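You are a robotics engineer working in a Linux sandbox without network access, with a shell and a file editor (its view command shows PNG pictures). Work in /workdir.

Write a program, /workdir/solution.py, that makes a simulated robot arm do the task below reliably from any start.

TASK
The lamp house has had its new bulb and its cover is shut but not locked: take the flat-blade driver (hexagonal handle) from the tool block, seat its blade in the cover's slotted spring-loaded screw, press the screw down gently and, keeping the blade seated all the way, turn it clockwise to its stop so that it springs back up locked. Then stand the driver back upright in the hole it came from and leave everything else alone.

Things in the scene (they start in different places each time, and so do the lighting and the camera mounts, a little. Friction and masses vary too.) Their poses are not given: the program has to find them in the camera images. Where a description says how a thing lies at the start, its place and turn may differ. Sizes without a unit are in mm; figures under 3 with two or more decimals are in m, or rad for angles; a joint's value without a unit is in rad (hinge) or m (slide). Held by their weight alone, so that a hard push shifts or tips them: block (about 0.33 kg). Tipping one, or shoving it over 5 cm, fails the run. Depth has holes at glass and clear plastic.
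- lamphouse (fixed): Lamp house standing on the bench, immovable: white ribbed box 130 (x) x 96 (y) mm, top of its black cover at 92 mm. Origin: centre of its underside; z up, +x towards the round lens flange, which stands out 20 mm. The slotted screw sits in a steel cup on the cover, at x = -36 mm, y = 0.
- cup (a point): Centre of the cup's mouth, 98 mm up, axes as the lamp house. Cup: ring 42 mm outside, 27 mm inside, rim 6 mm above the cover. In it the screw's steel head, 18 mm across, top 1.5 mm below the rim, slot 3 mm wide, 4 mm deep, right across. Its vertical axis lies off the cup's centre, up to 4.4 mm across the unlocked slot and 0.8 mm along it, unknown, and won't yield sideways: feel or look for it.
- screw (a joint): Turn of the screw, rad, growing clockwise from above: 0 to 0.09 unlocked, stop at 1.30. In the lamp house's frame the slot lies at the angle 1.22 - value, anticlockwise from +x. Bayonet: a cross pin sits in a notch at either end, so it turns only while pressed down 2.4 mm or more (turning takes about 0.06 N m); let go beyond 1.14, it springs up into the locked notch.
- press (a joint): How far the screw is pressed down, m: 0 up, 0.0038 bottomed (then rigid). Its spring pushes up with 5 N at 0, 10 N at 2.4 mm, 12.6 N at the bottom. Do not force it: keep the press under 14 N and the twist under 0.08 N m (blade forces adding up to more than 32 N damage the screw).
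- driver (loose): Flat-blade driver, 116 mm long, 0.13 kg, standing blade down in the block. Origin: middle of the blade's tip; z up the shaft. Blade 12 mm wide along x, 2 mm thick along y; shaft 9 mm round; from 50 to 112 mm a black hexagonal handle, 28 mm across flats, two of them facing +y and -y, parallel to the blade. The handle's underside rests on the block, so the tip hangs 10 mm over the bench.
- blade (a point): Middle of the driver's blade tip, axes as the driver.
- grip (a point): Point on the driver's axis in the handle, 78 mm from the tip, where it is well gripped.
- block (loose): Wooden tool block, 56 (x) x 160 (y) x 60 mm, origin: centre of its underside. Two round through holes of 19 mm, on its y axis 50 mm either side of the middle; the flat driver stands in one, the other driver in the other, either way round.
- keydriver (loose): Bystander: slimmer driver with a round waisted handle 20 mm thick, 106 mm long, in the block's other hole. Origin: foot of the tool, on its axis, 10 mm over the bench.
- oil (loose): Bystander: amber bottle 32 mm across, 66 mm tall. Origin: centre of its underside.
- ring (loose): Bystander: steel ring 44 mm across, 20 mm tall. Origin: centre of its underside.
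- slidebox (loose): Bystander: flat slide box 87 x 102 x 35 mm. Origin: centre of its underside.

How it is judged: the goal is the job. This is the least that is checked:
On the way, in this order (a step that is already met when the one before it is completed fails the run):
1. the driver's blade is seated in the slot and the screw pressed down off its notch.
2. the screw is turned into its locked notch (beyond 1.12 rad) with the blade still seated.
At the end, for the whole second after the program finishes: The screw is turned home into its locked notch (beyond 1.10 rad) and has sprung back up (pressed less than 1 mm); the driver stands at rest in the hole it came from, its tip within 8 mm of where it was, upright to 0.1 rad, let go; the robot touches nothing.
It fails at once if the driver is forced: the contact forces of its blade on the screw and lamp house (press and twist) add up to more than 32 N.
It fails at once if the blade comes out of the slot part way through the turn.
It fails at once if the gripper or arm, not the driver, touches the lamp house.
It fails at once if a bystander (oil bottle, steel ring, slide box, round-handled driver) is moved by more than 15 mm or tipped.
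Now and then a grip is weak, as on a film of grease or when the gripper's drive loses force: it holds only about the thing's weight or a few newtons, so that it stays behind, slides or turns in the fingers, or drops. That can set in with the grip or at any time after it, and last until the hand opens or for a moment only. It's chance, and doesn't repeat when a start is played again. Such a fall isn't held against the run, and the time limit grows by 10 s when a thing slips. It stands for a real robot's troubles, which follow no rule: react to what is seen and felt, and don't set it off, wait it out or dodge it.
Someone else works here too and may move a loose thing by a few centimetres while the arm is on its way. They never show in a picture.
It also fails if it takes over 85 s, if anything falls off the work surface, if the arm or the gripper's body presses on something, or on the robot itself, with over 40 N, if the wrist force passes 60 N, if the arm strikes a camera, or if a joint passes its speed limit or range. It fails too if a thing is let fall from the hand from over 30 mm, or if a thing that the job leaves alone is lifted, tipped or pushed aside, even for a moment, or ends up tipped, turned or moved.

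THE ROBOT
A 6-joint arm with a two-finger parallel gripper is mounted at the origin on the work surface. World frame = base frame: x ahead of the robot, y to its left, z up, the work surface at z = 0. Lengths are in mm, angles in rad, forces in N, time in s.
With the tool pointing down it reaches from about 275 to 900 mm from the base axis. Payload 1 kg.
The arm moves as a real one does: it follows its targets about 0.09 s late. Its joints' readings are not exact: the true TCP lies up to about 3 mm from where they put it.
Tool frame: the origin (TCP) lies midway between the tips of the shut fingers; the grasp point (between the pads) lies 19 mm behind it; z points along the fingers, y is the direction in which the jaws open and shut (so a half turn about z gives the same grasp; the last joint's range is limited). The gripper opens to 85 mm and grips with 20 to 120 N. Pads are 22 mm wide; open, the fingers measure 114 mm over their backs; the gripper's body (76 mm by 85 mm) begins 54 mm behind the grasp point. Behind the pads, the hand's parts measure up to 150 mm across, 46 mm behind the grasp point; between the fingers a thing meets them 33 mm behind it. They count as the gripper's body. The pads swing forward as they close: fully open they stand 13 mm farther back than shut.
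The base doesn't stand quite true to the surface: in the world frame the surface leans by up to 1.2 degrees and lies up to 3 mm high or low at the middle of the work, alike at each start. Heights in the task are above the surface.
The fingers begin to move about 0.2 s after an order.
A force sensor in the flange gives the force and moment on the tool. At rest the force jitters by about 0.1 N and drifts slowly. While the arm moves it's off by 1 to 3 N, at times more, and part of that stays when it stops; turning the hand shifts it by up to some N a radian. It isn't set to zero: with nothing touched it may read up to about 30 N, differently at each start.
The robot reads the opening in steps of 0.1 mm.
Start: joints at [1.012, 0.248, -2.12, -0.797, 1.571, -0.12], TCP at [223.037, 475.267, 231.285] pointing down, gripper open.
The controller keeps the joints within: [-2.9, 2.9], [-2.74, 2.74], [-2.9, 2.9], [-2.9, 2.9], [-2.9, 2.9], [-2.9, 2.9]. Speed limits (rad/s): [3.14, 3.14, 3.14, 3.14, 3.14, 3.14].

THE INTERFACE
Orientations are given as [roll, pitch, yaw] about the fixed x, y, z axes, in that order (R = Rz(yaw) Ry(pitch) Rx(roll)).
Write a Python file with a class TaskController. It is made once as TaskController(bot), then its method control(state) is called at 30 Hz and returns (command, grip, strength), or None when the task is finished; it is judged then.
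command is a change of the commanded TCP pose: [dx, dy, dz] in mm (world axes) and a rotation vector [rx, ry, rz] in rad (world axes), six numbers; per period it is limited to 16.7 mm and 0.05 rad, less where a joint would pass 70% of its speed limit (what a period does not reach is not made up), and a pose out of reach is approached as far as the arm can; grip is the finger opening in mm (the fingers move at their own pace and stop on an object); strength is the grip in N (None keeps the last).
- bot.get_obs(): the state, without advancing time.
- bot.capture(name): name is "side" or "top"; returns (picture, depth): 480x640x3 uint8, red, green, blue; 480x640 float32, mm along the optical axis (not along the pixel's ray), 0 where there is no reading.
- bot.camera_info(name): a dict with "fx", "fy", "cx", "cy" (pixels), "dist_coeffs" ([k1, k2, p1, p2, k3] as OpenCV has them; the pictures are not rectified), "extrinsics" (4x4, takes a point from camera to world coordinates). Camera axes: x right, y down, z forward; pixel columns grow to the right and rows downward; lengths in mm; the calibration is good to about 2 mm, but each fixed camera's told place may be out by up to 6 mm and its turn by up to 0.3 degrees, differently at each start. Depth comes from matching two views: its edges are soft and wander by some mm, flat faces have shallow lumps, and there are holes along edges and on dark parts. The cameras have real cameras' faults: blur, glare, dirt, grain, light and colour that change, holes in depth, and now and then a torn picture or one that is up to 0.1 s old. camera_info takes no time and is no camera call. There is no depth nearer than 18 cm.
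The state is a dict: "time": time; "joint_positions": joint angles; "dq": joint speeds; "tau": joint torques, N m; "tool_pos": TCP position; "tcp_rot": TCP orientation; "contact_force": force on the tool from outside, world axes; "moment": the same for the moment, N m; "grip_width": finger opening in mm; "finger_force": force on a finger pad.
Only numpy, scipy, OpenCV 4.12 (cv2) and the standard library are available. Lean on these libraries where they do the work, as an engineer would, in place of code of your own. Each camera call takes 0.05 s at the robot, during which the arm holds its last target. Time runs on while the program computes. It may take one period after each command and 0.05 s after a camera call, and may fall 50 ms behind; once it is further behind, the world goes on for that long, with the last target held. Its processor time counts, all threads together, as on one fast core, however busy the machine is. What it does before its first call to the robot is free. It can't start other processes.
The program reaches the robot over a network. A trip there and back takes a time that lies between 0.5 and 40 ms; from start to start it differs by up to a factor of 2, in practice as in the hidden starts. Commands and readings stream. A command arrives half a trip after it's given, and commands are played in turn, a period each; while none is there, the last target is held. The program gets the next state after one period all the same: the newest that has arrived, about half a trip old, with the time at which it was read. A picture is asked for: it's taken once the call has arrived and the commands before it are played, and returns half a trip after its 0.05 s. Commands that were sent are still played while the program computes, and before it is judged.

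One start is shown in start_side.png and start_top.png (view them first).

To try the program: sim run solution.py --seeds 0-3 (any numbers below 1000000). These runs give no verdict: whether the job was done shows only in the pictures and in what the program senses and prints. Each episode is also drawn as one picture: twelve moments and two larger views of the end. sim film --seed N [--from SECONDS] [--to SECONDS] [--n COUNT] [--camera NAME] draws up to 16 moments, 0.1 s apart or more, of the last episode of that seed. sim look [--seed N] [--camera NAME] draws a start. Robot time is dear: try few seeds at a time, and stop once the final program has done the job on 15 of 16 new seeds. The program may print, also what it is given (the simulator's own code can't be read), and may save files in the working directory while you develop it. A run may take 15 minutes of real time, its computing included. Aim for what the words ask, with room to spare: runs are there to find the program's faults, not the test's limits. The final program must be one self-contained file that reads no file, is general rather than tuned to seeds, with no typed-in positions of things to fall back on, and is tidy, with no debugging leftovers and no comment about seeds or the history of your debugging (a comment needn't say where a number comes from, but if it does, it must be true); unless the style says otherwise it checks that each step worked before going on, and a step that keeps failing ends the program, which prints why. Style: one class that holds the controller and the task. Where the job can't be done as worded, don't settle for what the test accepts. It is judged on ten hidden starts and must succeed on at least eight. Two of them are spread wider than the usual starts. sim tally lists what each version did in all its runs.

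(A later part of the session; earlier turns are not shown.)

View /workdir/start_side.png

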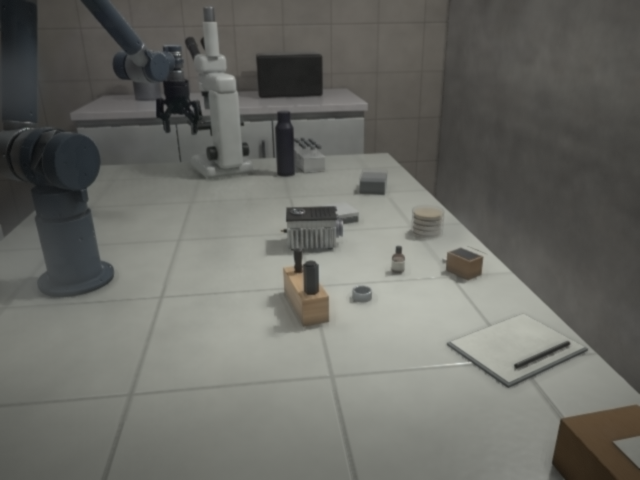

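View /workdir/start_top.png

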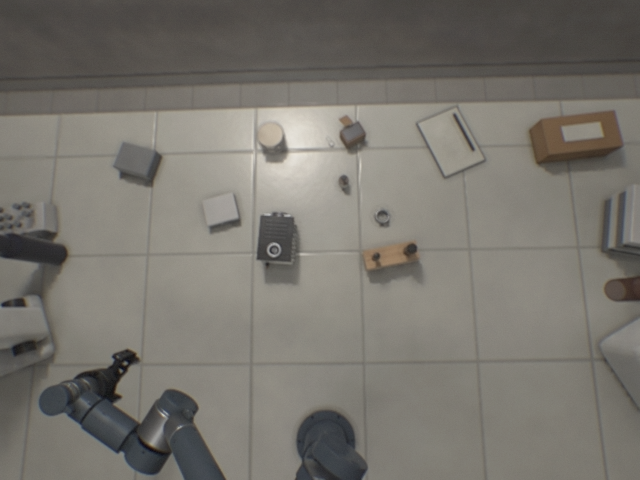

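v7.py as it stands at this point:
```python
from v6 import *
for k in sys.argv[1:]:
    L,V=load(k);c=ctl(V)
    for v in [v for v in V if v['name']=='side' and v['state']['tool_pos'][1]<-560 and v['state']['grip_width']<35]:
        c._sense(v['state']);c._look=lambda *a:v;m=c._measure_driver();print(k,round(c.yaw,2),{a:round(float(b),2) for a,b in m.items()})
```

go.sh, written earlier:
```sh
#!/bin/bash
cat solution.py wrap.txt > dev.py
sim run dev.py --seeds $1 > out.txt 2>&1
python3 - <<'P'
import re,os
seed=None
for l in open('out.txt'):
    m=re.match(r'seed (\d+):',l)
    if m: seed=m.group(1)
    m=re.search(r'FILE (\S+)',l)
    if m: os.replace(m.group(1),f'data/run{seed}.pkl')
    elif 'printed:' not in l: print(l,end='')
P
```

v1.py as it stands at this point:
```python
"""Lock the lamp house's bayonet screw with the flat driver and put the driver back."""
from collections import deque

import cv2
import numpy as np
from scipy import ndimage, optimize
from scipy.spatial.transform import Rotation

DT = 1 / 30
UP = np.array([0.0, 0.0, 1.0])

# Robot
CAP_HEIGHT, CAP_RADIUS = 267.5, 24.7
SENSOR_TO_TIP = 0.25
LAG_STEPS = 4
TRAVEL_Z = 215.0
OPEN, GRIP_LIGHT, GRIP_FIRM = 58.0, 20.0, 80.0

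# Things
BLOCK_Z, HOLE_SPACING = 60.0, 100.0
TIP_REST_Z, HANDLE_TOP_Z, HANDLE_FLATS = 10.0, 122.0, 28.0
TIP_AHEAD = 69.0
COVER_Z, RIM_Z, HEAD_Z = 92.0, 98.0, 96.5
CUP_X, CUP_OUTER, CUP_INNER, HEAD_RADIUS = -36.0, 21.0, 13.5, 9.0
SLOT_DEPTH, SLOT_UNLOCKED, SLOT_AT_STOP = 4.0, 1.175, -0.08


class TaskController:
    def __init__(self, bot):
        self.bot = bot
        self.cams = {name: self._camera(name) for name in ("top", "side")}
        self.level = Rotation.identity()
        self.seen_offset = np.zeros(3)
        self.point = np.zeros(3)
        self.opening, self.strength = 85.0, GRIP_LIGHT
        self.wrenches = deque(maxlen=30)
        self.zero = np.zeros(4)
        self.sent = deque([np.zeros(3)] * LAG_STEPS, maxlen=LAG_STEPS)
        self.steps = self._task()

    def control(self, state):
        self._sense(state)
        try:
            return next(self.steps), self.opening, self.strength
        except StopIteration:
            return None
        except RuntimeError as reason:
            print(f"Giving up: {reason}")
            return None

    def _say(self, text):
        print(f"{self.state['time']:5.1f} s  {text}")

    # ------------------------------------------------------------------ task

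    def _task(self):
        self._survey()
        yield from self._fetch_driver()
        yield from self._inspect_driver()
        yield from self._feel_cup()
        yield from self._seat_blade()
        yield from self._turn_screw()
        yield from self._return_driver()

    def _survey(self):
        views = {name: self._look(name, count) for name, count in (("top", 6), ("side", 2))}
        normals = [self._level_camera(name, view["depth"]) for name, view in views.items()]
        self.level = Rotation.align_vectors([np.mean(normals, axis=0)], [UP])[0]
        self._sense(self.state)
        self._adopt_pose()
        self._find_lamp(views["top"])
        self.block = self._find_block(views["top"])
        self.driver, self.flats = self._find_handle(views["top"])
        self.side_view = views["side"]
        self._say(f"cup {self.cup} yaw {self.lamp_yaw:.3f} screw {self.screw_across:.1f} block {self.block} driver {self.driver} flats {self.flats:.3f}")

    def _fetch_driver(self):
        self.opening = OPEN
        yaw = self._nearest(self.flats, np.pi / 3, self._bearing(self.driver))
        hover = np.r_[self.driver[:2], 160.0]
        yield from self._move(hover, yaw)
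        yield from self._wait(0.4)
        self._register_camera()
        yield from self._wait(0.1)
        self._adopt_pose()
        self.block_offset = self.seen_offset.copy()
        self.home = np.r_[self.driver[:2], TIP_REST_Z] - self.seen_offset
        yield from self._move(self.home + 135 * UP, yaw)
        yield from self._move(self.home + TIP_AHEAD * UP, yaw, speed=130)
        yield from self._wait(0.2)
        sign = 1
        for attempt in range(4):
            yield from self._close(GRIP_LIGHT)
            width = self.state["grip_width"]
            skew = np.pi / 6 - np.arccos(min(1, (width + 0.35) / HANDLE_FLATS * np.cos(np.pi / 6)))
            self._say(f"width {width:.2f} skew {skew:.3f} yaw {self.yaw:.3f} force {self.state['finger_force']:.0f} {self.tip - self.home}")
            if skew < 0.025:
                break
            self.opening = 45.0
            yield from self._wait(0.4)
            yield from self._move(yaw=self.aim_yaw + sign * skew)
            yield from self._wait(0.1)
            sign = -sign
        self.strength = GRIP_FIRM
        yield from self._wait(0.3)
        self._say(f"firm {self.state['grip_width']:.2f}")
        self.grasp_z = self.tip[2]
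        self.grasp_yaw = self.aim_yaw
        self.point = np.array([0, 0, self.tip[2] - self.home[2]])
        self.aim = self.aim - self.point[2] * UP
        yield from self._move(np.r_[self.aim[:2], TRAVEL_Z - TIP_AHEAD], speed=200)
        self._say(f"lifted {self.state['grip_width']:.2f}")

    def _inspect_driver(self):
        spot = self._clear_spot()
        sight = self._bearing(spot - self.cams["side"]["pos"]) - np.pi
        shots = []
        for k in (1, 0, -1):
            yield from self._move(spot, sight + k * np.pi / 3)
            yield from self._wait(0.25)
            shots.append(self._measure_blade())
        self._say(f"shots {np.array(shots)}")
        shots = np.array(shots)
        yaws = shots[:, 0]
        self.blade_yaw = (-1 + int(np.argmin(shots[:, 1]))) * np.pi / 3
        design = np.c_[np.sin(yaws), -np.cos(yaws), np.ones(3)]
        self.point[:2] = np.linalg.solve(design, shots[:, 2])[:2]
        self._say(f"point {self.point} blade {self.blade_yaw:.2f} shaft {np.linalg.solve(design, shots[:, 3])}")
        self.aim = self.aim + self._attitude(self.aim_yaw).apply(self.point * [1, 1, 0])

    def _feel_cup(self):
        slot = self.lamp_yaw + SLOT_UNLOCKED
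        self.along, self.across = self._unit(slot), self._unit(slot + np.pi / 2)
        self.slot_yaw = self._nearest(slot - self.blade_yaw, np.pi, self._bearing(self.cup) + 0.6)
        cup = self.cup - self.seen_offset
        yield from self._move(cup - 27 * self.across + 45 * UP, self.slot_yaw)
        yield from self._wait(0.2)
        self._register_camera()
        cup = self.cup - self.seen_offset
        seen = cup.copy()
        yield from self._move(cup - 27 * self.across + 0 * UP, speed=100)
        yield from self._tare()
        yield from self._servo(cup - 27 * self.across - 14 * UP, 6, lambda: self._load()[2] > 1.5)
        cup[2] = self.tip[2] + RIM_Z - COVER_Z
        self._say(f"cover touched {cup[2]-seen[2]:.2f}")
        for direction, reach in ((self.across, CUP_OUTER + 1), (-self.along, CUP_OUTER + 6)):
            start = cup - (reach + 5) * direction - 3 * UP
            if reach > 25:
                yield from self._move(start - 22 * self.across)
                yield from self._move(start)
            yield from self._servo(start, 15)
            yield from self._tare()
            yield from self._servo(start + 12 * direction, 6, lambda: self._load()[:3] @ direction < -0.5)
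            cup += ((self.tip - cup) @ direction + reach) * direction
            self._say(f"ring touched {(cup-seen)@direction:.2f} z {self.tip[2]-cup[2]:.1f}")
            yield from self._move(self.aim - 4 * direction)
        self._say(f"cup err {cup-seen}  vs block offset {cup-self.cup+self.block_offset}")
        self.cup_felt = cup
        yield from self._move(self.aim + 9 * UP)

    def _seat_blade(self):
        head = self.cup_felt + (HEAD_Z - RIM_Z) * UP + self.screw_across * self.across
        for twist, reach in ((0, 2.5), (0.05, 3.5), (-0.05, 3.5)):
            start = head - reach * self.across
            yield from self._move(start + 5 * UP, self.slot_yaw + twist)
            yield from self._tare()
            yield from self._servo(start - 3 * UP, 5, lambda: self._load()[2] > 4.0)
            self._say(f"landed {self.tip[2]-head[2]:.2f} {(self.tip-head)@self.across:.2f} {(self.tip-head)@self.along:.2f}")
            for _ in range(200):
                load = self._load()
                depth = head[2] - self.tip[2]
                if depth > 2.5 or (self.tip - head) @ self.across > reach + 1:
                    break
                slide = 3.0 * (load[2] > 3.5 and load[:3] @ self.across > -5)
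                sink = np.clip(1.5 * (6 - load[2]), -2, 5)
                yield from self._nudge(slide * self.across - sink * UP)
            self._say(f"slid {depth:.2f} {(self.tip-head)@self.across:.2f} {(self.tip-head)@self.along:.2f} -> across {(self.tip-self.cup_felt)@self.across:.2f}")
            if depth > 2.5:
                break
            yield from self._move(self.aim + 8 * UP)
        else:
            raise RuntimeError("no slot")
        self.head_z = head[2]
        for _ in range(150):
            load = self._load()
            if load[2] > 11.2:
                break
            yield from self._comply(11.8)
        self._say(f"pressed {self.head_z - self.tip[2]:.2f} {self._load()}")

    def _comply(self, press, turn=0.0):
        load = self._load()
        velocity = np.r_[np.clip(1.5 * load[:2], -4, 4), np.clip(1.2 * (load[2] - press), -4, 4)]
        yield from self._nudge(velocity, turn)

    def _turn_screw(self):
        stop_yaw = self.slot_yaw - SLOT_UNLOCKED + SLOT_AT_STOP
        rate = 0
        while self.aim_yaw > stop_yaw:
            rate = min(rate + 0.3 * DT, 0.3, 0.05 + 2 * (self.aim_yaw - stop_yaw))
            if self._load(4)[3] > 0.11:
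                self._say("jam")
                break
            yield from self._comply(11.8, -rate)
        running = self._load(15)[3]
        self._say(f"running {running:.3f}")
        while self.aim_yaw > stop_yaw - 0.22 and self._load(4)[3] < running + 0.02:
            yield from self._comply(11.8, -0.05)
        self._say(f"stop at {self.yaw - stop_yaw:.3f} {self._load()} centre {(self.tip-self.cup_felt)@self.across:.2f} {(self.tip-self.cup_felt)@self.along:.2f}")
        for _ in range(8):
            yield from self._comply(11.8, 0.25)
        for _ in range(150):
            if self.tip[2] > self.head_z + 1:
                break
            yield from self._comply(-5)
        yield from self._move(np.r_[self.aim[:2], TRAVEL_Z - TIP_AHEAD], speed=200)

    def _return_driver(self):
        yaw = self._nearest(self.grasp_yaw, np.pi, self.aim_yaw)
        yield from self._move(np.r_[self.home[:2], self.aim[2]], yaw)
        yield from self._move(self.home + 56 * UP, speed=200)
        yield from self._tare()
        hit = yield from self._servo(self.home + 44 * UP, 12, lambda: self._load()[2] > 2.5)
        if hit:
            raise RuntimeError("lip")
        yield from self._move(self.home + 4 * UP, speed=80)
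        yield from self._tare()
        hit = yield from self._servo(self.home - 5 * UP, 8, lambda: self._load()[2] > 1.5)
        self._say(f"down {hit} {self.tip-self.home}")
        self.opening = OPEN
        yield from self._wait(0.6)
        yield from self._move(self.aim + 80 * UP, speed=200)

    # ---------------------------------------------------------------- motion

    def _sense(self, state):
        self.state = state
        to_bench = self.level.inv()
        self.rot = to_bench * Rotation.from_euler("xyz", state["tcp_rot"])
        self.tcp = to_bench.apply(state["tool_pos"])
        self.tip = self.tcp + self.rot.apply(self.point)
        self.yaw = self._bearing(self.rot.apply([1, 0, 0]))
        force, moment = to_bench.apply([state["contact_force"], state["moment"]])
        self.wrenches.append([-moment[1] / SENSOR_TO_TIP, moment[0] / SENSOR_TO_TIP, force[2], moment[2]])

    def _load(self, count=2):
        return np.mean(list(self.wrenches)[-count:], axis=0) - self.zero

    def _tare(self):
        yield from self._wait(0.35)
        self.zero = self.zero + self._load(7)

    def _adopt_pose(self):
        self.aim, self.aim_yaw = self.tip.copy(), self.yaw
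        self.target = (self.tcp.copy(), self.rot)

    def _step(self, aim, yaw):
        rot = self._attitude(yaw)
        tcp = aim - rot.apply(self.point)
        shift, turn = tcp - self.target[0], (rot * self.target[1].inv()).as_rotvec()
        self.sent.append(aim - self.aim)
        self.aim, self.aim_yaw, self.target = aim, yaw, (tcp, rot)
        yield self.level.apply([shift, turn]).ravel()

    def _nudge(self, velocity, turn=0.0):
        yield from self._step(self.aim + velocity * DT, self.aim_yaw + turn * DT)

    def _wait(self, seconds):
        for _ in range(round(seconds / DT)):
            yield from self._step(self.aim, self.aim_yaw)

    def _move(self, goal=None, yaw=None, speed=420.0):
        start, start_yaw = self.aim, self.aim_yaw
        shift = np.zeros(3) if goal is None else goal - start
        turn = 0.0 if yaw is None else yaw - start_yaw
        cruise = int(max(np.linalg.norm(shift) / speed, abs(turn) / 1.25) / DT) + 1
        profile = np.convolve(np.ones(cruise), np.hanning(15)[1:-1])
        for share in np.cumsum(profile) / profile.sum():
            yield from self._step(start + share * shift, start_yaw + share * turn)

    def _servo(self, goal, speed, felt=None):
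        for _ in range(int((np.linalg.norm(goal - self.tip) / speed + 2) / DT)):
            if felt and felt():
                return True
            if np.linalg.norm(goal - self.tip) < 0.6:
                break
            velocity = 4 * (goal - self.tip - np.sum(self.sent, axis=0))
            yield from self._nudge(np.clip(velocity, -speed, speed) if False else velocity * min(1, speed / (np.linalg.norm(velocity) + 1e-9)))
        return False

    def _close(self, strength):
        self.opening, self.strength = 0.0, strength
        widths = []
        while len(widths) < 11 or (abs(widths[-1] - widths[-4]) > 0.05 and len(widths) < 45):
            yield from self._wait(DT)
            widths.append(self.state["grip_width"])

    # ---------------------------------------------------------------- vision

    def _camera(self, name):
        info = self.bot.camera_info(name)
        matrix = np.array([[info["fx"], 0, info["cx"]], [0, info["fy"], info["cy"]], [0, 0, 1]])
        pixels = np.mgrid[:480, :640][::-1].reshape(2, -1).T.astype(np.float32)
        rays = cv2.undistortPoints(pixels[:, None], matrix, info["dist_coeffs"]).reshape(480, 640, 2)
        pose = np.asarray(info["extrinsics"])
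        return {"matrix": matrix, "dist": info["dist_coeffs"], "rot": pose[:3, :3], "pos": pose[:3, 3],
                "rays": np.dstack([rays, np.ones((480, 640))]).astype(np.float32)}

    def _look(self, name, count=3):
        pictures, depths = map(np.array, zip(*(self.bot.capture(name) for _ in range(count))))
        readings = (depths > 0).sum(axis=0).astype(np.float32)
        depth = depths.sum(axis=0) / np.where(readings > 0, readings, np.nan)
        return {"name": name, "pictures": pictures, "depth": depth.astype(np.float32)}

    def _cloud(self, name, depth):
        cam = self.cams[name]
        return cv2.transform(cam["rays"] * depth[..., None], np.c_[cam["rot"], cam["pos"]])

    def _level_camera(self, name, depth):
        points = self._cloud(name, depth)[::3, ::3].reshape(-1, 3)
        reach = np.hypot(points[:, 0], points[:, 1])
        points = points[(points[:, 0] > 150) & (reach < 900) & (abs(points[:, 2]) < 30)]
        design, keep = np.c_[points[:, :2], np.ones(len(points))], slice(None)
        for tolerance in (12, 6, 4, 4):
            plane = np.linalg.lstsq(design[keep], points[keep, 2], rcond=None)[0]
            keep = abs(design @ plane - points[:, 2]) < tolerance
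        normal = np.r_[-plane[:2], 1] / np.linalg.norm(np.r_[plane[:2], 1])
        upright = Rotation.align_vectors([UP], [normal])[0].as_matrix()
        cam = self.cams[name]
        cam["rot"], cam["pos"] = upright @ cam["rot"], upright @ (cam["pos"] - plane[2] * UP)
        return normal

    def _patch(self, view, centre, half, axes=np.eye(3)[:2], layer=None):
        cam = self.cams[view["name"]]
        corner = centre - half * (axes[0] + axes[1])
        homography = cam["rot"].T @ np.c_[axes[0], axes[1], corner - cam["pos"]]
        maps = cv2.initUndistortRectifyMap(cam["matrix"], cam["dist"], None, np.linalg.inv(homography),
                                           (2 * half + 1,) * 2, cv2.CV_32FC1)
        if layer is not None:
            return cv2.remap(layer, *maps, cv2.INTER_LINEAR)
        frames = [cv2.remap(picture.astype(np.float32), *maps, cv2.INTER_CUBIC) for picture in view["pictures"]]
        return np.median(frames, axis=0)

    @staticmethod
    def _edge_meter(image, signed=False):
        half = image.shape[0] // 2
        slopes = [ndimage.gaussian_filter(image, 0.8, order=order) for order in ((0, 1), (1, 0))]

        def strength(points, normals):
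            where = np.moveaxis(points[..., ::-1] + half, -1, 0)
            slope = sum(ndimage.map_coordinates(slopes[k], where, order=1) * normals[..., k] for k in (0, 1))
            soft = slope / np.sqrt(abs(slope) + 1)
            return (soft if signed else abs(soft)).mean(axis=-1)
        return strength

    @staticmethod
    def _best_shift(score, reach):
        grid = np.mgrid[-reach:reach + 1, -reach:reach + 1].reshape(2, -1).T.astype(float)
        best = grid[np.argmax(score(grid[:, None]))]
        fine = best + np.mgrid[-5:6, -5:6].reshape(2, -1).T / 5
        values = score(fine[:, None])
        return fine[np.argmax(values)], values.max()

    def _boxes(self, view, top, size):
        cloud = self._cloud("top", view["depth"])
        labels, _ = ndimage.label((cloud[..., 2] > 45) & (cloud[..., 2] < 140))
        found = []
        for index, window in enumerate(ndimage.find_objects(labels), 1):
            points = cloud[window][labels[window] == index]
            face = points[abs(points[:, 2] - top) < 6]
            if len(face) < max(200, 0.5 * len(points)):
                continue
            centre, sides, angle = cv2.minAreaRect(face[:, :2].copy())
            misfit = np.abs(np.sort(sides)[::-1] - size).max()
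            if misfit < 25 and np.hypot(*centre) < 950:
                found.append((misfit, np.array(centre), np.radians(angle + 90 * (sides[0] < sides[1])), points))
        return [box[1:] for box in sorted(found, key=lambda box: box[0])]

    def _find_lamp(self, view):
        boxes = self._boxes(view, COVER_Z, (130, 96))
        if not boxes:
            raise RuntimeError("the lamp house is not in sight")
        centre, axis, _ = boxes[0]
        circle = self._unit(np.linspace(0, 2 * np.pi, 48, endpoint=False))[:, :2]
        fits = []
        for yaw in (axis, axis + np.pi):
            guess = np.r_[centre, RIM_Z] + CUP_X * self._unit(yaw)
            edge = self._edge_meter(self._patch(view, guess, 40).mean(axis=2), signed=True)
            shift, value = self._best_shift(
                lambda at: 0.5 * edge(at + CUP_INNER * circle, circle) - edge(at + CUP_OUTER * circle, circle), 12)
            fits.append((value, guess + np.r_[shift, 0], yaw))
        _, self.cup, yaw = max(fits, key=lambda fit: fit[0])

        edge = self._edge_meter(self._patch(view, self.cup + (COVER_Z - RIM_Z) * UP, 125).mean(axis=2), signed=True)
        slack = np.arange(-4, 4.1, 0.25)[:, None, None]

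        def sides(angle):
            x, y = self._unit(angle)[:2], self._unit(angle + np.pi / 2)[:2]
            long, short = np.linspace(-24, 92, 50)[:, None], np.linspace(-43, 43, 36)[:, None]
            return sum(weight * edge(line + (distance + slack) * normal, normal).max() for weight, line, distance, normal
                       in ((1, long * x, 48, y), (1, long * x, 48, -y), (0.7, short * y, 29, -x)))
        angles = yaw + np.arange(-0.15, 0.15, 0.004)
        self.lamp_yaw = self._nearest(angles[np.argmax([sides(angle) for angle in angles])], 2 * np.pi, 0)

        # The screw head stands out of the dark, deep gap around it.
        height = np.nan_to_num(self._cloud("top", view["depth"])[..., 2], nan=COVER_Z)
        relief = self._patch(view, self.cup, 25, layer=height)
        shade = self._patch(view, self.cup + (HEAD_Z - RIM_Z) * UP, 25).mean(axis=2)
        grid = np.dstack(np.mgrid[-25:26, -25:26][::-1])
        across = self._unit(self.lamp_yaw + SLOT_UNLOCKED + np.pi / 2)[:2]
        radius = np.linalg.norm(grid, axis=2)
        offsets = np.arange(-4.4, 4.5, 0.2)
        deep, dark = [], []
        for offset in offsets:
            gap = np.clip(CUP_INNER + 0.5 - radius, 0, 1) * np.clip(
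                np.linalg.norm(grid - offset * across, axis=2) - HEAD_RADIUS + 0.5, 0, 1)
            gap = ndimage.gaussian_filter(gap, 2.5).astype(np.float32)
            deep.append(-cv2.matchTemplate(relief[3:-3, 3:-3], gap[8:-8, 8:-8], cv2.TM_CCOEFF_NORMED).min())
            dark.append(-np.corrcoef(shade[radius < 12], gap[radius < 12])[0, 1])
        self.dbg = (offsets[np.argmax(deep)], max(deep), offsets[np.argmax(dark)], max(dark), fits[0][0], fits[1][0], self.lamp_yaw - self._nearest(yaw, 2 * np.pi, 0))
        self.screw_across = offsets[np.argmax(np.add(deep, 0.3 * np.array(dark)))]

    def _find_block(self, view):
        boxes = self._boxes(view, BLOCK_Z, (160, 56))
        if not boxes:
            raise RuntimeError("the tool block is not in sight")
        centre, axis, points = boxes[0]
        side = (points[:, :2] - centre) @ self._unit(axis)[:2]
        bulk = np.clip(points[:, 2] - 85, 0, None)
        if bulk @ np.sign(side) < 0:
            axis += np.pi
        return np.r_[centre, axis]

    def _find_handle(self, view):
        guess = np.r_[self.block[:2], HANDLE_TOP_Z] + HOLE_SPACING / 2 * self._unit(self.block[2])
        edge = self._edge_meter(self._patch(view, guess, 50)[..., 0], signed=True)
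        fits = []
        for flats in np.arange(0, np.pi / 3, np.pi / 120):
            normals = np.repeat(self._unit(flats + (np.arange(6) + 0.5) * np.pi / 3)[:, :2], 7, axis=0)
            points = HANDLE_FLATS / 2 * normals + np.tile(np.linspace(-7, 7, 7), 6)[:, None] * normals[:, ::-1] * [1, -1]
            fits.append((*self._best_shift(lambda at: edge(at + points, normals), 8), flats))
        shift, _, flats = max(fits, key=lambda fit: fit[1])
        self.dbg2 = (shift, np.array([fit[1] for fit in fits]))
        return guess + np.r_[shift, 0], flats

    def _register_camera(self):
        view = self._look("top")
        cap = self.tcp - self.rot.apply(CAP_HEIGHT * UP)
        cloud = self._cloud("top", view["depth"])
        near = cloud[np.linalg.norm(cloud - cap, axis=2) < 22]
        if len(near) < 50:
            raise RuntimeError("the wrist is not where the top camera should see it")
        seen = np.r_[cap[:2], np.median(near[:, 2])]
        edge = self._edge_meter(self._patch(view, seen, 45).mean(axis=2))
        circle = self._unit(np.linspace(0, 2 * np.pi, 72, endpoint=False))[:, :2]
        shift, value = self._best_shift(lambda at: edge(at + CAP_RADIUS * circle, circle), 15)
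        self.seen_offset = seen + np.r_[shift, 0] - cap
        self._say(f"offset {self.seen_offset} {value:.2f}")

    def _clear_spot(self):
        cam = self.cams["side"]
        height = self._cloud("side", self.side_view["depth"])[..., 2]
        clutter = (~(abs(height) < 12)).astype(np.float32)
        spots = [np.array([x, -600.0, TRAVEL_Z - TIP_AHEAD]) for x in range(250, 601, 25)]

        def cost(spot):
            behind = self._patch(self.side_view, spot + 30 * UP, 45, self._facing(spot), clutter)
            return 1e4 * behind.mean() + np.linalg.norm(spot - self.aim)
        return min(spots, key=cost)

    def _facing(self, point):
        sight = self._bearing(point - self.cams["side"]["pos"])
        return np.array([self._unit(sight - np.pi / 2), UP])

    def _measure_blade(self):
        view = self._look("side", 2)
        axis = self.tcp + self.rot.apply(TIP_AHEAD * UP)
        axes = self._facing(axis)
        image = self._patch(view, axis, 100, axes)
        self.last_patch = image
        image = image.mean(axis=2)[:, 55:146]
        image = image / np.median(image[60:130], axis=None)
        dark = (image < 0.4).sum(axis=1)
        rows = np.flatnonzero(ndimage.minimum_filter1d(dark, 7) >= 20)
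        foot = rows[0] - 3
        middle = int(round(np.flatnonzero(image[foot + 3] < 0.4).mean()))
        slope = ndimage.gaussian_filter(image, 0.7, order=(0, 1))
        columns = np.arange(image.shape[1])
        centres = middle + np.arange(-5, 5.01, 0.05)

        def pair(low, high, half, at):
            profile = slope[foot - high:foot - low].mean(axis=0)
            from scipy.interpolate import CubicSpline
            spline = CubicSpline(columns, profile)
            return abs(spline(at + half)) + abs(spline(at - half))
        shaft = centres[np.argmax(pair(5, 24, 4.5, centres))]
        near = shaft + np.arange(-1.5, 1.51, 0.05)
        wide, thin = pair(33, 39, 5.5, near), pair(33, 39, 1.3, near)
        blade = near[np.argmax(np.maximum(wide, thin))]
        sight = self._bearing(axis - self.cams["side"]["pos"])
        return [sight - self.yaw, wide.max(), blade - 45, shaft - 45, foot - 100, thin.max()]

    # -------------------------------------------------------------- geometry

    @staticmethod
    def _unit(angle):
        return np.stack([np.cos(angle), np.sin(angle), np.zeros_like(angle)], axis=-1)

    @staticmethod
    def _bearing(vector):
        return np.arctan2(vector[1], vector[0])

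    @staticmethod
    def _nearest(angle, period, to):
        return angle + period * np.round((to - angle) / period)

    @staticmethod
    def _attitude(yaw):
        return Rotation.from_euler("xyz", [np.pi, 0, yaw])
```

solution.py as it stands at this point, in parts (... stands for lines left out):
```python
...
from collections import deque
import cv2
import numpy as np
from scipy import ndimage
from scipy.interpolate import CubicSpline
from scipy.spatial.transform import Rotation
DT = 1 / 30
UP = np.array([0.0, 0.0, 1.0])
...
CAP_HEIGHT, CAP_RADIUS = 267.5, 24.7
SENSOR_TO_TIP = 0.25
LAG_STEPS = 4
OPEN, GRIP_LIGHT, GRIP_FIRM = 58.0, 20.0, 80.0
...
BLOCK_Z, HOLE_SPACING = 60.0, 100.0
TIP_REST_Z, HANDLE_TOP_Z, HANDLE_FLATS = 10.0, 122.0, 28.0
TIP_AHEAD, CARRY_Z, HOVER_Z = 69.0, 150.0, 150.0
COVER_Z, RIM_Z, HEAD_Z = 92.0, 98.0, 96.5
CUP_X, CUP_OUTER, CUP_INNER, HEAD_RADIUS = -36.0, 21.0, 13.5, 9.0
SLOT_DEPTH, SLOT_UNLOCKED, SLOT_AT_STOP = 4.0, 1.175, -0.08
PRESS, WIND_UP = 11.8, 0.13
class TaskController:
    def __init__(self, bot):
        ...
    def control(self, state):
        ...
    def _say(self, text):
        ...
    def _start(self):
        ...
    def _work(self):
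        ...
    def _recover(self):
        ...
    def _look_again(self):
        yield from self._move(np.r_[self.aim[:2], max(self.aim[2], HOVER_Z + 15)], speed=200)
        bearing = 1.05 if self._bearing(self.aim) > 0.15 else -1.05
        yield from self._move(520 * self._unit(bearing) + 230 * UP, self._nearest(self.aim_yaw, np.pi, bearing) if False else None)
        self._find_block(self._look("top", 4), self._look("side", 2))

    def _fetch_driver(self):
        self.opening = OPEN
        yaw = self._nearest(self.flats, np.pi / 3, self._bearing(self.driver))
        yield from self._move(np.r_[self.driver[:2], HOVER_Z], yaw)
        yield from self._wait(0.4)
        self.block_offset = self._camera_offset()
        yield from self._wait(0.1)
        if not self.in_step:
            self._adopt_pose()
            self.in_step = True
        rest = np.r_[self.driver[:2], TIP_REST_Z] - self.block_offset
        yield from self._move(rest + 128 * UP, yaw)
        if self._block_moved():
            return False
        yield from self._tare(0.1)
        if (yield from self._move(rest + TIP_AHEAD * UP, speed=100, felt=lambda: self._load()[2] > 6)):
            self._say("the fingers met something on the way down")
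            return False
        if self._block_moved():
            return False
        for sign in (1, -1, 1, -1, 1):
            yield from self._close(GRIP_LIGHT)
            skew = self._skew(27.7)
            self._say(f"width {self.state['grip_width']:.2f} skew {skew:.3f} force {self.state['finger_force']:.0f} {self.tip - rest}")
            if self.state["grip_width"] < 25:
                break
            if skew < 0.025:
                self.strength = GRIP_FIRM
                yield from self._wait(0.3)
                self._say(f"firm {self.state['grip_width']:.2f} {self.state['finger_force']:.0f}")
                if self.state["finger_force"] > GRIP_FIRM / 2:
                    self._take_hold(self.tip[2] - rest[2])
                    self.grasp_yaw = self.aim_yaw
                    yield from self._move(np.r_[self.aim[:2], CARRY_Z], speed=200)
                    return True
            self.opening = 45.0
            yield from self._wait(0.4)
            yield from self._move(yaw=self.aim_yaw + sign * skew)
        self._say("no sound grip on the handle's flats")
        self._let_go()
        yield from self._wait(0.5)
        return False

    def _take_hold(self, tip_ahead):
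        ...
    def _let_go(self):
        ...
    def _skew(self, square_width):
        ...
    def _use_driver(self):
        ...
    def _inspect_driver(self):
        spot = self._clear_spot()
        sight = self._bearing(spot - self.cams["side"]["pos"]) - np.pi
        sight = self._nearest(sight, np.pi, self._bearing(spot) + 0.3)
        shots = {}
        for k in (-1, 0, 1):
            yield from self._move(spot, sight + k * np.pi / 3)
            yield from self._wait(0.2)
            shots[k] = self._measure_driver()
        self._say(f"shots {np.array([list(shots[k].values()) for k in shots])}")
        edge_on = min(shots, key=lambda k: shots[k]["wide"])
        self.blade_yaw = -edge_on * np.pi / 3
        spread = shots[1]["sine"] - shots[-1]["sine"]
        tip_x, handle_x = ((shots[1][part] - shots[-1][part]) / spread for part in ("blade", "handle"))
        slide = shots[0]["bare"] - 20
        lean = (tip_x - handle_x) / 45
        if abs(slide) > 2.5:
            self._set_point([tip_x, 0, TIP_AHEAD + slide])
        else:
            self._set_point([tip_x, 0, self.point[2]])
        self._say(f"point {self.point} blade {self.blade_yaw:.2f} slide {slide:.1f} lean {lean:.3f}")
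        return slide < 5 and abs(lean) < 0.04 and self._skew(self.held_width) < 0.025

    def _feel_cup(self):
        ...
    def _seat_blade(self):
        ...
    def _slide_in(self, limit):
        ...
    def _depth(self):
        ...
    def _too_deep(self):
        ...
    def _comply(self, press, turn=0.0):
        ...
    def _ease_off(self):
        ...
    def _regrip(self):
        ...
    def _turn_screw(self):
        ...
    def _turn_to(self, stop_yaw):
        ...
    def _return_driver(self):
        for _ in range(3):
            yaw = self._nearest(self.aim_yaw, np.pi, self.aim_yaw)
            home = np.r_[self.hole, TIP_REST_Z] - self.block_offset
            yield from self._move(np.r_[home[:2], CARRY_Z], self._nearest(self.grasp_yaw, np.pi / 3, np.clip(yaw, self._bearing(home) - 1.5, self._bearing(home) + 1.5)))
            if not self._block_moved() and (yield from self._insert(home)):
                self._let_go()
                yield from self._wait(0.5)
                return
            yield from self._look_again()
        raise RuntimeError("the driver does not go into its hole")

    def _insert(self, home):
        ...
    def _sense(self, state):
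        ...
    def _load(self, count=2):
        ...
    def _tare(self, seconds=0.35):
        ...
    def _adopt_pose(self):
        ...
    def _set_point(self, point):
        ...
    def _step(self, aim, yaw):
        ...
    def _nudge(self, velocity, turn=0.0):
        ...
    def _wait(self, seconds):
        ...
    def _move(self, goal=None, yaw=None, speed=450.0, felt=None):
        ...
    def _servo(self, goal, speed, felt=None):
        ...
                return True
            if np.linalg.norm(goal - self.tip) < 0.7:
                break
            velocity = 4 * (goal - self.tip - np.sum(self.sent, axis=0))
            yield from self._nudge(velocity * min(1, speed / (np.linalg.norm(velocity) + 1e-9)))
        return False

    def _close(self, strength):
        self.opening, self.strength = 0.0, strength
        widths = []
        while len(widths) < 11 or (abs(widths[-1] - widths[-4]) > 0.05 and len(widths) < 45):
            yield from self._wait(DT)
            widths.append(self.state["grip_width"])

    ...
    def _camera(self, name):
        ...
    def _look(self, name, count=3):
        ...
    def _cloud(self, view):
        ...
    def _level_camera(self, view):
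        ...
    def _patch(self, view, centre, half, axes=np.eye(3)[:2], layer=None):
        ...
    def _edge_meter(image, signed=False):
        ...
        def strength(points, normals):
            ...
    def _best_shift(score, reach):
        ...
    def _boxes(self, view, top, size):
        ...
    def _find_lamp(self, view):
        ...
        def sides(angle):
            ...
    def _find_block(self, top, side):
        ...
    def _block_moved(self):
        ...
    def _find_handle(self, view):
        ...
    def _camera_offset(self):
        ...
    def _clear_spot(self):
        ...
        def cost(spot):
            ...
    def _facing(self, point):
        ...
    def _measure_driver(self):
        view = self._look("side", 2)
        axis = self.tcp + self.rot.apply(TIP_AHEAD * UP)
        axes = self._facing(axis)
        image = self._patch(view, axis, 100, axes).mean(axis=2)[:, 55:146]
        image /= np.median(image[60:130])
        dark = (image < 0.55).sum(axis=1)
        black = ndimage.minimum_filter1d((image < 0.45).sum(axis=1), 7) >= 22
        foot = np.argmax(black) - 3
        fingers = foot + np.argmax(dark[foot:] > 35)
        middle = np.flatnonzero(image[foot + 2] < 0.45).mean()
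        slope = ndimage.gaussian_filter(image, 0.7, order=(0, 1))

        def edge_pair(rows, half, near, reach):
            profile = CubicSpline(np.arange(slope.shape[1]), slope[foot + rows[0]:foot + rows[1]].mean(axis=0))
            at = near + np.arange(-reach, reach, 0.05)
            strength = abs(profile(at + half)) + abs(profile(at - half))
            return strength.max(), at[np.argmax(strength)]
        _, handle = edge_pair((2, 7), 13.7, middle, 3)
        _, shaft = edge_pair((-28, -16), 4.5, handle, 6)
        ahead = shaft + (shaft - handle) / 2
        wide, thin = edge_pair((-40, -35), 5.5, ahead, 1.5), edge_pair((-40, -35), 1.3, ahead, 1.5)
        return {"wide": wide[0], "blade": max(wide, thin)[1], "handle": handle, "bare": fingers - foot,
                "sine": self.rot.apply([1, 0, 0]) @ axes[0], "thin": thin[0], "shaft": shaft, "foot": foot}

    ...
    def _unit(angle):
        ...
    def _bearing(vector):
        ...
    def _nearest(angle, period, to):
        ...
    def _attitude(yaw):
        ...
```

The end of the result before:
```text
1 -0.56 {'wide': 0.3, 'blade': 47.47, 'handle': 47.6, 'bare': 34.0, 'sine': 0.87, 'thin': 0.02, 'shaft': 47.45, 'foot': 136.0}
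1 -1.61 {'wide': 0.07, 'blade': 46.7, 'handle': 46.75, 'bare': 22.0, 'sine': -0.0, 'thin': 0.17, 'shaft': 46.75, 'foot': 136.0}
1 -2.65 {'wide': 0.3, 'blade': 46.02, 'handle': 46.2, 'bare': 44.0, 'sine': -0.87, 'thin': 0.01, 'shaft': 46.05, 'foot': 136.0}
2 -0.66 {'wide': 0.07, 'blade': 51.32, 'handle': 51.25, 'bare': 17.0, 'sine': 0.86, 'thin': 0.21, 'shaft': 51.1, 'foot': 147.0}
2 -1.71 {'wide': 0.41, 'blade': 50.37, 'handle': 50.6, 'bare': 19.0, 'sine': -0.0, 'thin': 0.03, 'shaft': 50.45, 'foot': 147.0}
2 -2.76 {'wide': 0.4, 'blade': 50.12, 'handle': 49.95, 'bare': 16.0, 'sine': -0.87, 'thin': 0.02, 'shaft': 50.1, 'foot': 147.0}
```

```bash
cd /workdir; python3 - <<'E'
s=open('solution.py').read()
def rep(a,b):
    global s
    assert a in s,a
    s=s.replace(a,b)
rep('''        bearing = 1.05 if self._bearing(self.aim) > 0.15 else -1.05
        yield from self._move(520 * self._unit(bearing) + 230 * UP, self._nearest(self.aim_yaw, np.pi, bearing) if False else None)
''','''        aside = 520 * self._unit(1.05 if self._bearing(self.aim) > 0.15 else -1.05) + 200 * UP
        yield from self._move(aside, self._easy_yaw(aside))
''')
rep("np.pi / 3, self._bearing(self.driver))","np.pi / 3, self._bearing(self.driver) - 0.6)")
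rep("                    self.grasp_yaw = self.aim_yaw\n","")
a=s.index("        sight = self._nearest(sight, np.pi");b=s.index("        self._say(f\"point")
s=s[:a]+'''        shots = []
        for k in range(3):
            yield from self._move(spot, sight + k * np.pi / 3)
            yield from self._wait(0.2)
            shots.append(self._measure_driver())
        shots = {key: np.array([shot[key] for shot in shots]) for key in shots[0]}
        self._say(f"shots {shots}")
        self.blade_yaw = -np.argmin(shots["wide"]) * np.pi / 3
        tip_x, handle_x = (np.polyfit(shots["sine"], shots[part], 1)[0] for part in ("blade", "handle"))
        slide, lean = shots["bare"][0] - 20, (tip_x - handle_x) / 45
        self._set_point([tip_x, 0, TIP_AHEAD + slide if abs(TIP_AHEAD + slide - self.point[2]) > 3 else self.point[2]])
'''+s[b:]
rep('''            yaw = self._nearest(self.aim_yaw, np.pi, self.aim_yaw)
''','')
a=s.index("self._nearest(self.grasp_yaw");b=s.index("\n",a)
s=s[:a]+"self._easy_yaw(home))"+s[b:]
rep('''    def _close(self''','''    def _easy_yaw(self, goal):
        return np.clip(self.aim_yaw, self._bearing(goal) - 2, self._bearing(goal) + 2)

    def _close(self''')
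rep('''        dark = (image < 0.55).sum(axis=1)
''','')
rep('''        fingers = foot + np.argmax(dark[foot:] > 35)
        middle = np.flatnonzero(image[foot + 2] < 0.45).mean()
''','''        middle = np.flatnonzero(image[foot + 2] < 0.45).mean()
        beside = image[foot:, round(middle) + np.array([-18, -17, 17, 18])].mean(axis=1)
        bare = np.argmax(beside < 0.75 * beside[:5].mean())
''')
rep('"bare": fingers - foot','"bare": bare')
open('solution.py','w').write(s)
E
python3 v7.py 1 2; ./go.sh 3-6
```

```text
1 -0.56 {'wide': 0.3, 'blade': 47.47, 'handle': 47.6, 'bare': 19.0, 'sine': 0.87, 'thin': 0.02, 'shaft': 47.45, 'foot': 136.0}
1 -1.61 {'wide': 0.07, 'blade': 46.7, 'handle': 46.75, 'bare': 21.0, 'sine': -0.0, 'thin': 0.17, 'shaft': 46.75, 'foot': 136.0}
1 -2.65 {'wide': 0.3, 'blade': 46.02, 'handle': 46.2, 'bare': 19.0, 'sine': -0.87, 'thin': 0.01, 'shaft': 46.05, 'foot': 136.0}
2 -0.66 {'wide': 0.07, 'blade': 51.32, 'handle': 51.25, 'bare': 17.0, 'sine': 0.86, 'thin': 0.21, 'shaft': 51.1, 'foot': 147.0}
2 -1.71 {'wide': 0.41, 'blade': 50.37, 'handle': 50.6, 'bare': 19.0, 'sine': -0.0, 'thin': 0.03, 'shaft': 50.45, 'foot': 147.0}
2 -2.76 {'wide': 0.4, 'blade': 50.12, 'handle': 49.95, 'bare': 18.0, 'sine': -0.87, 'thin': 0.02, 'shaft': 50.1, 'foot': 147.0}
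seed 3: ran (43.93 s, 0.22 s of it while the program computed)
  peaks (forces smoothed over 0.04 s; joint_speed as a share of its limit): {'wrist_N': 11.96, 'joint_speed': 0.47}
      0.1 s  block bulk [np.int64(83), np.int64(22)] hole [ 517.05 -209.45] driver [ 516.25 -209.45  122.  ] 0.94
      0.1 s  cup [493.53 114.42  98.  ] yaw 0.283 screw 3.4 hole [ 517.05 -209.45]
      3.1 s  offset [-0.2  -2.   -3.57] 2.59
      3.8 s  changed 0.010 of 1010
      5.0 s  changed 0.010 of 997
      5.5 s  width 27.70 skew 0.000 force 24 [ 0.05 -0.37 69.14]
      5.8 s  firm 27.12 79
     11.4 s  shots {'wide': array([0.41, 0.44, 0.11]), 'blade': array([48.12, 49.02, 48.85]), 'handle': array([48.3 , 49.05, 48.9 ]), 'bare': array([20, 18, 18]), 'sine': array([-0.  ,  0.87,  0.87]), 'thin': array([0.03, 0.02, 0.21]), 'shaft': array([48.15, 49.  , 48.9 ]), 'foot': array([146, 147, 148])}
     11.4 s  point [ 0.94  0.   69.28] blade -2.09 slide 0.0 lean 0.004
     13.8 s  offset [-1.   -0.8  -4.78] 2.97
     17.1 s  cover touched 0.17
     18.9 s  ring touched -1.20 z -2.3
     21.0 s  ring touched -0.69 z -2.9
     25.1 s  seated 7.38 -1.80 0.07 [-1.07 -0.58 10.91 -0.01]
     31.1 s  stop at -0.022 [-0.06  0.02 11.71  0.09] depth 7.84 centre -1.18 -0.32
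     32.5 s  rose 3.93
     35.3 s  changed 0.000 of 992
     39.8 s  down True [ 0.45 -0.47  0.  ]
     42.3 s  block bulk [np.int64(82), np.int64(19)] hole [ 516.77 -210.42] driver [ 516.97 -209.42  122.  ] 0.10
     42.3 s  done: screw locked, driver back in its hole
seed 4: stopped at 51.78 s: the program stopped with an error, or used up its computing time (51.78 s, 0.2 s of it while the program computed)
  peaks (forces smoothed over 0.04 s; joint_speed as a share of its limit): {'wrist_N': 7.43, 'joint_speed': 0.6}
    Traceback (most recent call last):
      File "/workdir/dev.py", line 674, in control
        try: r=super().control(st)
               ~~~~~~~~~~~~~~~^^^^
      File "/workdir/dev.py", line 48, in control
        return next(self.steps), self.opening, self.strength
               ~~~~^^^^^^^^^^^^
      File "/workdir/dev.py", line 69, in _start
        yield from self._work()
      File "/workdir/dev.py", line 79, in _work
        yield from self._use_driver()
      File "/workdir/dev.py", line 154, in _use_driver
        if not (yield from self._inspect_driver()):
                ^^^^^^^^^^^^^^^^^^^^^^^^^^^^^^^^^
      File "/workdir/dev.py", line 169, in _inspect_driver
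        shots.append(self._measure_driver())
                     ~~~~~~~~~~~~~~~~~~~~^^
      File "/workdir/dev.py", line 620, in _measure_driver
        view = self._look("side", 2)
      File "/workdir/dev.py", line 672, in _look
        pickle.dump(('view',dict(v,state=s.state,cam={k:x for k,x in s.cams[name].items() if k!='rays'},info=s.infos[name],level=s.level.as_rotvec())),s.fh);return v
        ~~~~~~~~~~~^^^^^^^^^^^^^^^^^^^^^^^^^^^^^^^^^^^^^^^^^^^^^^^^^^^^^^^^^^^^^^^^^^^^^^^^^^^^^^^^^^^^^^^^^^^^^^^^^^^^^^^^^^^^^^^^^^^^^^^^^^^^^^^^^^^^^^^^^
    OSError: [Errno 27] File too large
    Traceback (most recent call last):
      File "/workdir/dev.py", line 679, in control
        pickle.dump(('log',dict(st,tag='/'.join(n.strip('_')[:6] for n in names[:3]),tip=s.tip,aim=s.aim,yaw=s.yaw,aim_yaw=s.aim_yaw,load=s._load(1),opening=s.opening)),s.fh);s.fh.flush()
                                                                                                                                                                               ~~~~~~~~~~^^
    OSError: [Errno 27] File too large
      0.1 s  block bulk [np.int64(33), np.int64(91)] hole [ 629.52 -263.67] driver [ 626.92 -263.07  122.  ] 0.89
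      0.1 s  cup [576.32 169.75  98.  ] yaw -0.221 screw -3.2 hole [ 629.52 -263.67]
      3.3 s  offset [-2.2   1.6  -5.35] 2.60
      4.0 s  changed 0.020 of 857
      5.2 s  changed 0.035 of 715
      5.7 s  width 28.13 skew 0.027 force 23 [ 0.33  0.12 69.24]
      7.0 s  width 27.84 skew 0.009 force 22 [ 0.27  0.14 69.16]
      7.3 s  firm 27.12 79
     12.8 s  shots {'wide': array([0.33, 0.34, 0.05]), 'blade': array([45.32, 47.52, 47.55]), 'handle': array([45.7 , 47.6 , 47.55]), 'bare': array([21, 16, 23]), 'sine': array([-0.  ,  0.87,  0.87]), 'thin': array([0.03, 0.02, 0.24]), 'shaft': array([45.45, 47.55, 47.45]), 'foot': array([138, 139, 140])}
     12.8 s  point [ 2.55  0.   69.31] blade -2.09 slide 1.0 lean 0.009
     15.3 s  offset [-2.2   1.8  -4.12] 2.32
     18.5 s  cover touched 0.71
     20.3 s  ring touched -2.36 z -2.1
     22.5 s  ring touched -0.29 z -2.7
     26.7 s  slipped 3.19 1.73 -1.47 [ 1.24 -0.84  1.62  0.01]
     26.7 s  the driver slipped in the fingers: gripping it afresh
     33.5 s  shots {'wide': array([0.32, 0.35, 0.04]), 'blade': array([43.8 , 49.7 , 51.22]), 'handle': array([44.4 , 44.85, 45.65]), 'bare': array([22, 22, 22]), 'sine': array([-0.  ,  0.87,  0.87]), 'thin': array([0.07, 0.02, 0.26]), 'shaft': array([44.3 , 47.85, 49.5 ]), 'foot': array([137, 136, 135])}
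     33.5 s  point [ 7.68  0.   69.31] blade -2.09 slide 2.0 lean 0.149
     34.8 s  changed 0.036 of 877
     38.8 s  down True [ 1.21 -0.55  5.27]
     41.4 s  block bulk [np.int64(31), np.int64(87)] hole [ 628.59 -263.1 ] driver [ 625.99 -264.5   122.  ] 0.47
     43.4 s  offset [-2.4   1.8  -4.85] 2.68
     44.1 s  changed 0.043 of 877
     45.3 s  changed 0.025 of 792
     45.8 s  width 27.70 skew 0.000 force 25 [ 0.36  0.08 69.3 ]
     46.1 s  firm 27.12 79
    Traceback (most recent call last):
      File "/workdir/dev.py", line 674, in control
        try: r=super().control(st)
               ~~~~~~~~~~~~~~~^^^^
      File "/workdir/dev.py", line 48, in control
        return next(self.steps), self.opening, self.strength
               ~~~~^^^^^^^^^^^^
      File "/workdir/dev.py", line 69, in _start
        yield from self._work()
      File "/workdir/dev.py", line 79, in _work
        yield from self._use_driver()
      File "/workdir/dev.py", line 154, in _use_driver
        if not (yield from self._inspect_driver()):
                ^^^^^^^^^^^^^^^^^^^^^^^^^^^^^^^^^
      File "/workdir/dev.py", line 169, in _inspect_driver
        shots.append(self._measure_driver())
                     ~~~~~~~~~~~~~~~~~~~~^^
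      File "/workdir/dev.py", line 620, in _measure_driver
        view = self._look("side", 2)
      File "/workdir/dev.py", line 672, in _look
        pickle.dump(('view',dict(v,state=s.state,cam={k:x for k,x in s.cams[name].items() if k!='rays'},info=s.infos[name],level=s.level.as_rotvec())),s.fh);return v
        ~~~~~~~~~~~^^^^^^^^^^^^^^^^^^^^^^^^^^^^^^^^^^^^^^^^^^^^^^^^^^^^^^^^^^^^^^^^^^^^^^^^^^^^^^^^^^^^^^^^^^^^^^^^^^^^^^^^^^^^^^^^^^^^^^^^^^^^^^^^^^^^^^^^^
    OSError: [Errno 27] File too large
    
    Exception ignored in: <_io.BufferedWriter name='data/r_222457238_16580.pkl'>
    OSError: [Errno 27] File too large
seed 5: ran (68.14 s, 0.21 s of it while the program computed)
  peaks (forces smoothed over 0.04 s; joint_speed as a share of its limit): {'wrist_N': 13.72, 'joint_speed': 0.46}
      0.1 s  block bulk [np.int64(77), np.int64(20)] hole [ 578.85 -217.48] driver [ 578.85 -217.48  122.  ] 0.00
      0.1 s  cup [612.73 185.44  98.  ] yaw -0.015 screw -4.4 hole [ 578.85 -217.48]
      3.2 s  offset [-0.4  -0.4  -2.28] 2.69
      3.9 s  changed 0.000 of 1736
      5.0 s  changed 0.000 of 1742
      5.6 s  width 27.70 skew 0.000 force 25 [ 0.4  -0.14 69.33]
      5.9 s  firm 27.12 79
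     11.5 s  shots {'wide': array([0.08, 0.3 , 0.27]), 'blade': array([43.7 , 45.2 , 44.87]), 'handle': array([43.95, 45.25, 45.1 ]), 'bare': array([18, 16, 27]), 'sine': array([-0.  ,  0.87,  0.87]), 'thin': array([0.12, 0.02, 0.04]), 'shaft': array([43.75, 45.25, 45.15]), 'foot': array([144, 145, 145])}
     11.5 s  point [ 1.54  0.   69.45] blade 0.00 slide -2.0 lean 0.003
     14.0 s  offset [ 0.4   0.4  -1.22] 3.08
     17.2 s  cover touched 0.51
     18.9 s  ring touched -2.31 z -2.1
     21.2 s  ring touched 1.29 z -2.8
     25.9 s  slipped 4.10 0.90 2.52 [ 0.23 -1.14  3.65  0.02]
     25.9 s  the driver slipped in the fingers: gripping it afresh
     33.7 s  shots {'wide': array([0.07, 0.3 , 0.32]), 'blade': array([45.02, 45.07, 44.3 ]), 'handle': array([44.6 , 45.1 , 44.65]), 'bare': array([21, 20, 19]), 'sine': array([-0.  ,  0.86,  0.87]), 'thin': array([0.13, 0.01, 0.01]), 'shaft': array([44.65, 44.95, 44.35]), 'foot': array([141, 141, 142])}
     33.7 s  point [-0.39  0.   69.45] blade 0.00 slide 1.0 lean -0.016
     36.2 s  offset [ 0.4   0.6  -1.42] 3.08
     38.9 s  cover touched 3.69
     40.7 s  ring touched -3.02 z -1.9
     43.1 s  ring touched 2.32 z -2.9
     49.3 s  seated 7.49 0.10 1.24 [ 0.19  2.62 10.95  0.01]
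     55.5 s  stop at -0.028 [ 0.03 -0.1  11.37 -0.25] depth 7.78 centre 1.93 0.90
     57.1 s  rose 3.87
     59.9 s  changed 0.002 of 1740
     63.9 s  down True [ 0.75 -0.3   3.57]
     66.5 s  block bulk [np.int64(83), np.int64(25)] hole [ 578.02 -217.52] driver [ 581.02 -216.72  122.  ] 0.89
     66.5 s  done: screw locked, driver back in its hole
seed 6: ran (44.58 s, 0.22 s of it while the program computed)
  peaks (forces smoothed over 0.04 s; joint_speed as a share of its limit): {'wrist_N': 10.99, 'joint_speed': 0.42}
      0.1 s  block bulk [np.int64(85), np.int64(34)] hole [586.35 -26.42] driver [583.35 -24.82 122.  ] 0.34
      0.1 s  cup [536.79 137.61  98.  ] yaw 0.073 screw -0.4 hole [586.35 -26.42]
      2.8 s  offset [-1.4   1.   -1.76] 2.44
      3.5 s  changed 0.002 of 615
      4.7 s  changed 0.003 of 615
      5.2 s  width 27.84 skew 0.009 force 23 [ 0.37 -0.36 69.31]
      5.5 s  firm 27.12 79
     11.6 s  shots {'wide': array([0.21, 0.23, 0.04]), 'blade': array([44.35, 44.9 , 44.92]), 'handle': array([44.35, 44.9 , 44.8 ]), 'bare': array([19, 17, 18]), 'sine': array([-0.  ,  0.86,  0.87]), 'thin': array([0.02, 0.02, 0.14]), 'shaft': array([44.45, 45.2 , 44.95]), 'foot': array([148, 149, 149])}
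     11.6 s  point [ 0.65  0.   69.44] blade -2.09 slide -1.0 lean 0.002
     14.0 s  offset [-2.4   1.4  -2.33] 2.66
     17.3 s  cover touched -0.20
     19.2 s  ring touched -1.01 z -2.2
     21.3 s  ring touched -0.18 z -2.9
     26.6 s  seated 7.04 -0.33 1.67 [ 0.12  2.92 10.87  0.02]
     29.5 s  jammed at 0.371 [ 0.35 -0.35 12.57  0.11] depth 7.67 centre -0.09 0.20
     30.8 s  rose 1.44
     32.9 s  jammed at 0.352 [-0.51  1.19 11.11  0.11] depth 7.77 centre 0.87 -0.79
     34.5 s  rose 1.29
     36.7 s  jammed at 0.338 [-0.2  -0.06 11.96  0.12] depth 7.66 centre 2.34 -1.74
     38.2 s  rose 1.36
     40.6 s  jammed at 0.290 [-0.15  0.39 12.11  0.11] depth 7.68 centre 4.22 -3.03
     42.0 s  rose 1.38
     43.3 s  giving up: the screw does not reach its locked notch
seed 3 drawn, picture: /workdir/pics/film_17_3.png
seed 4 drawn, picture: /workdir/pics/film_17_4.png
seed 5 drawn, picture: /workdir/pics/film_17_5.png
seed 6 drawn, picture: /workdir/pics/film_17_6.png
4 run
```

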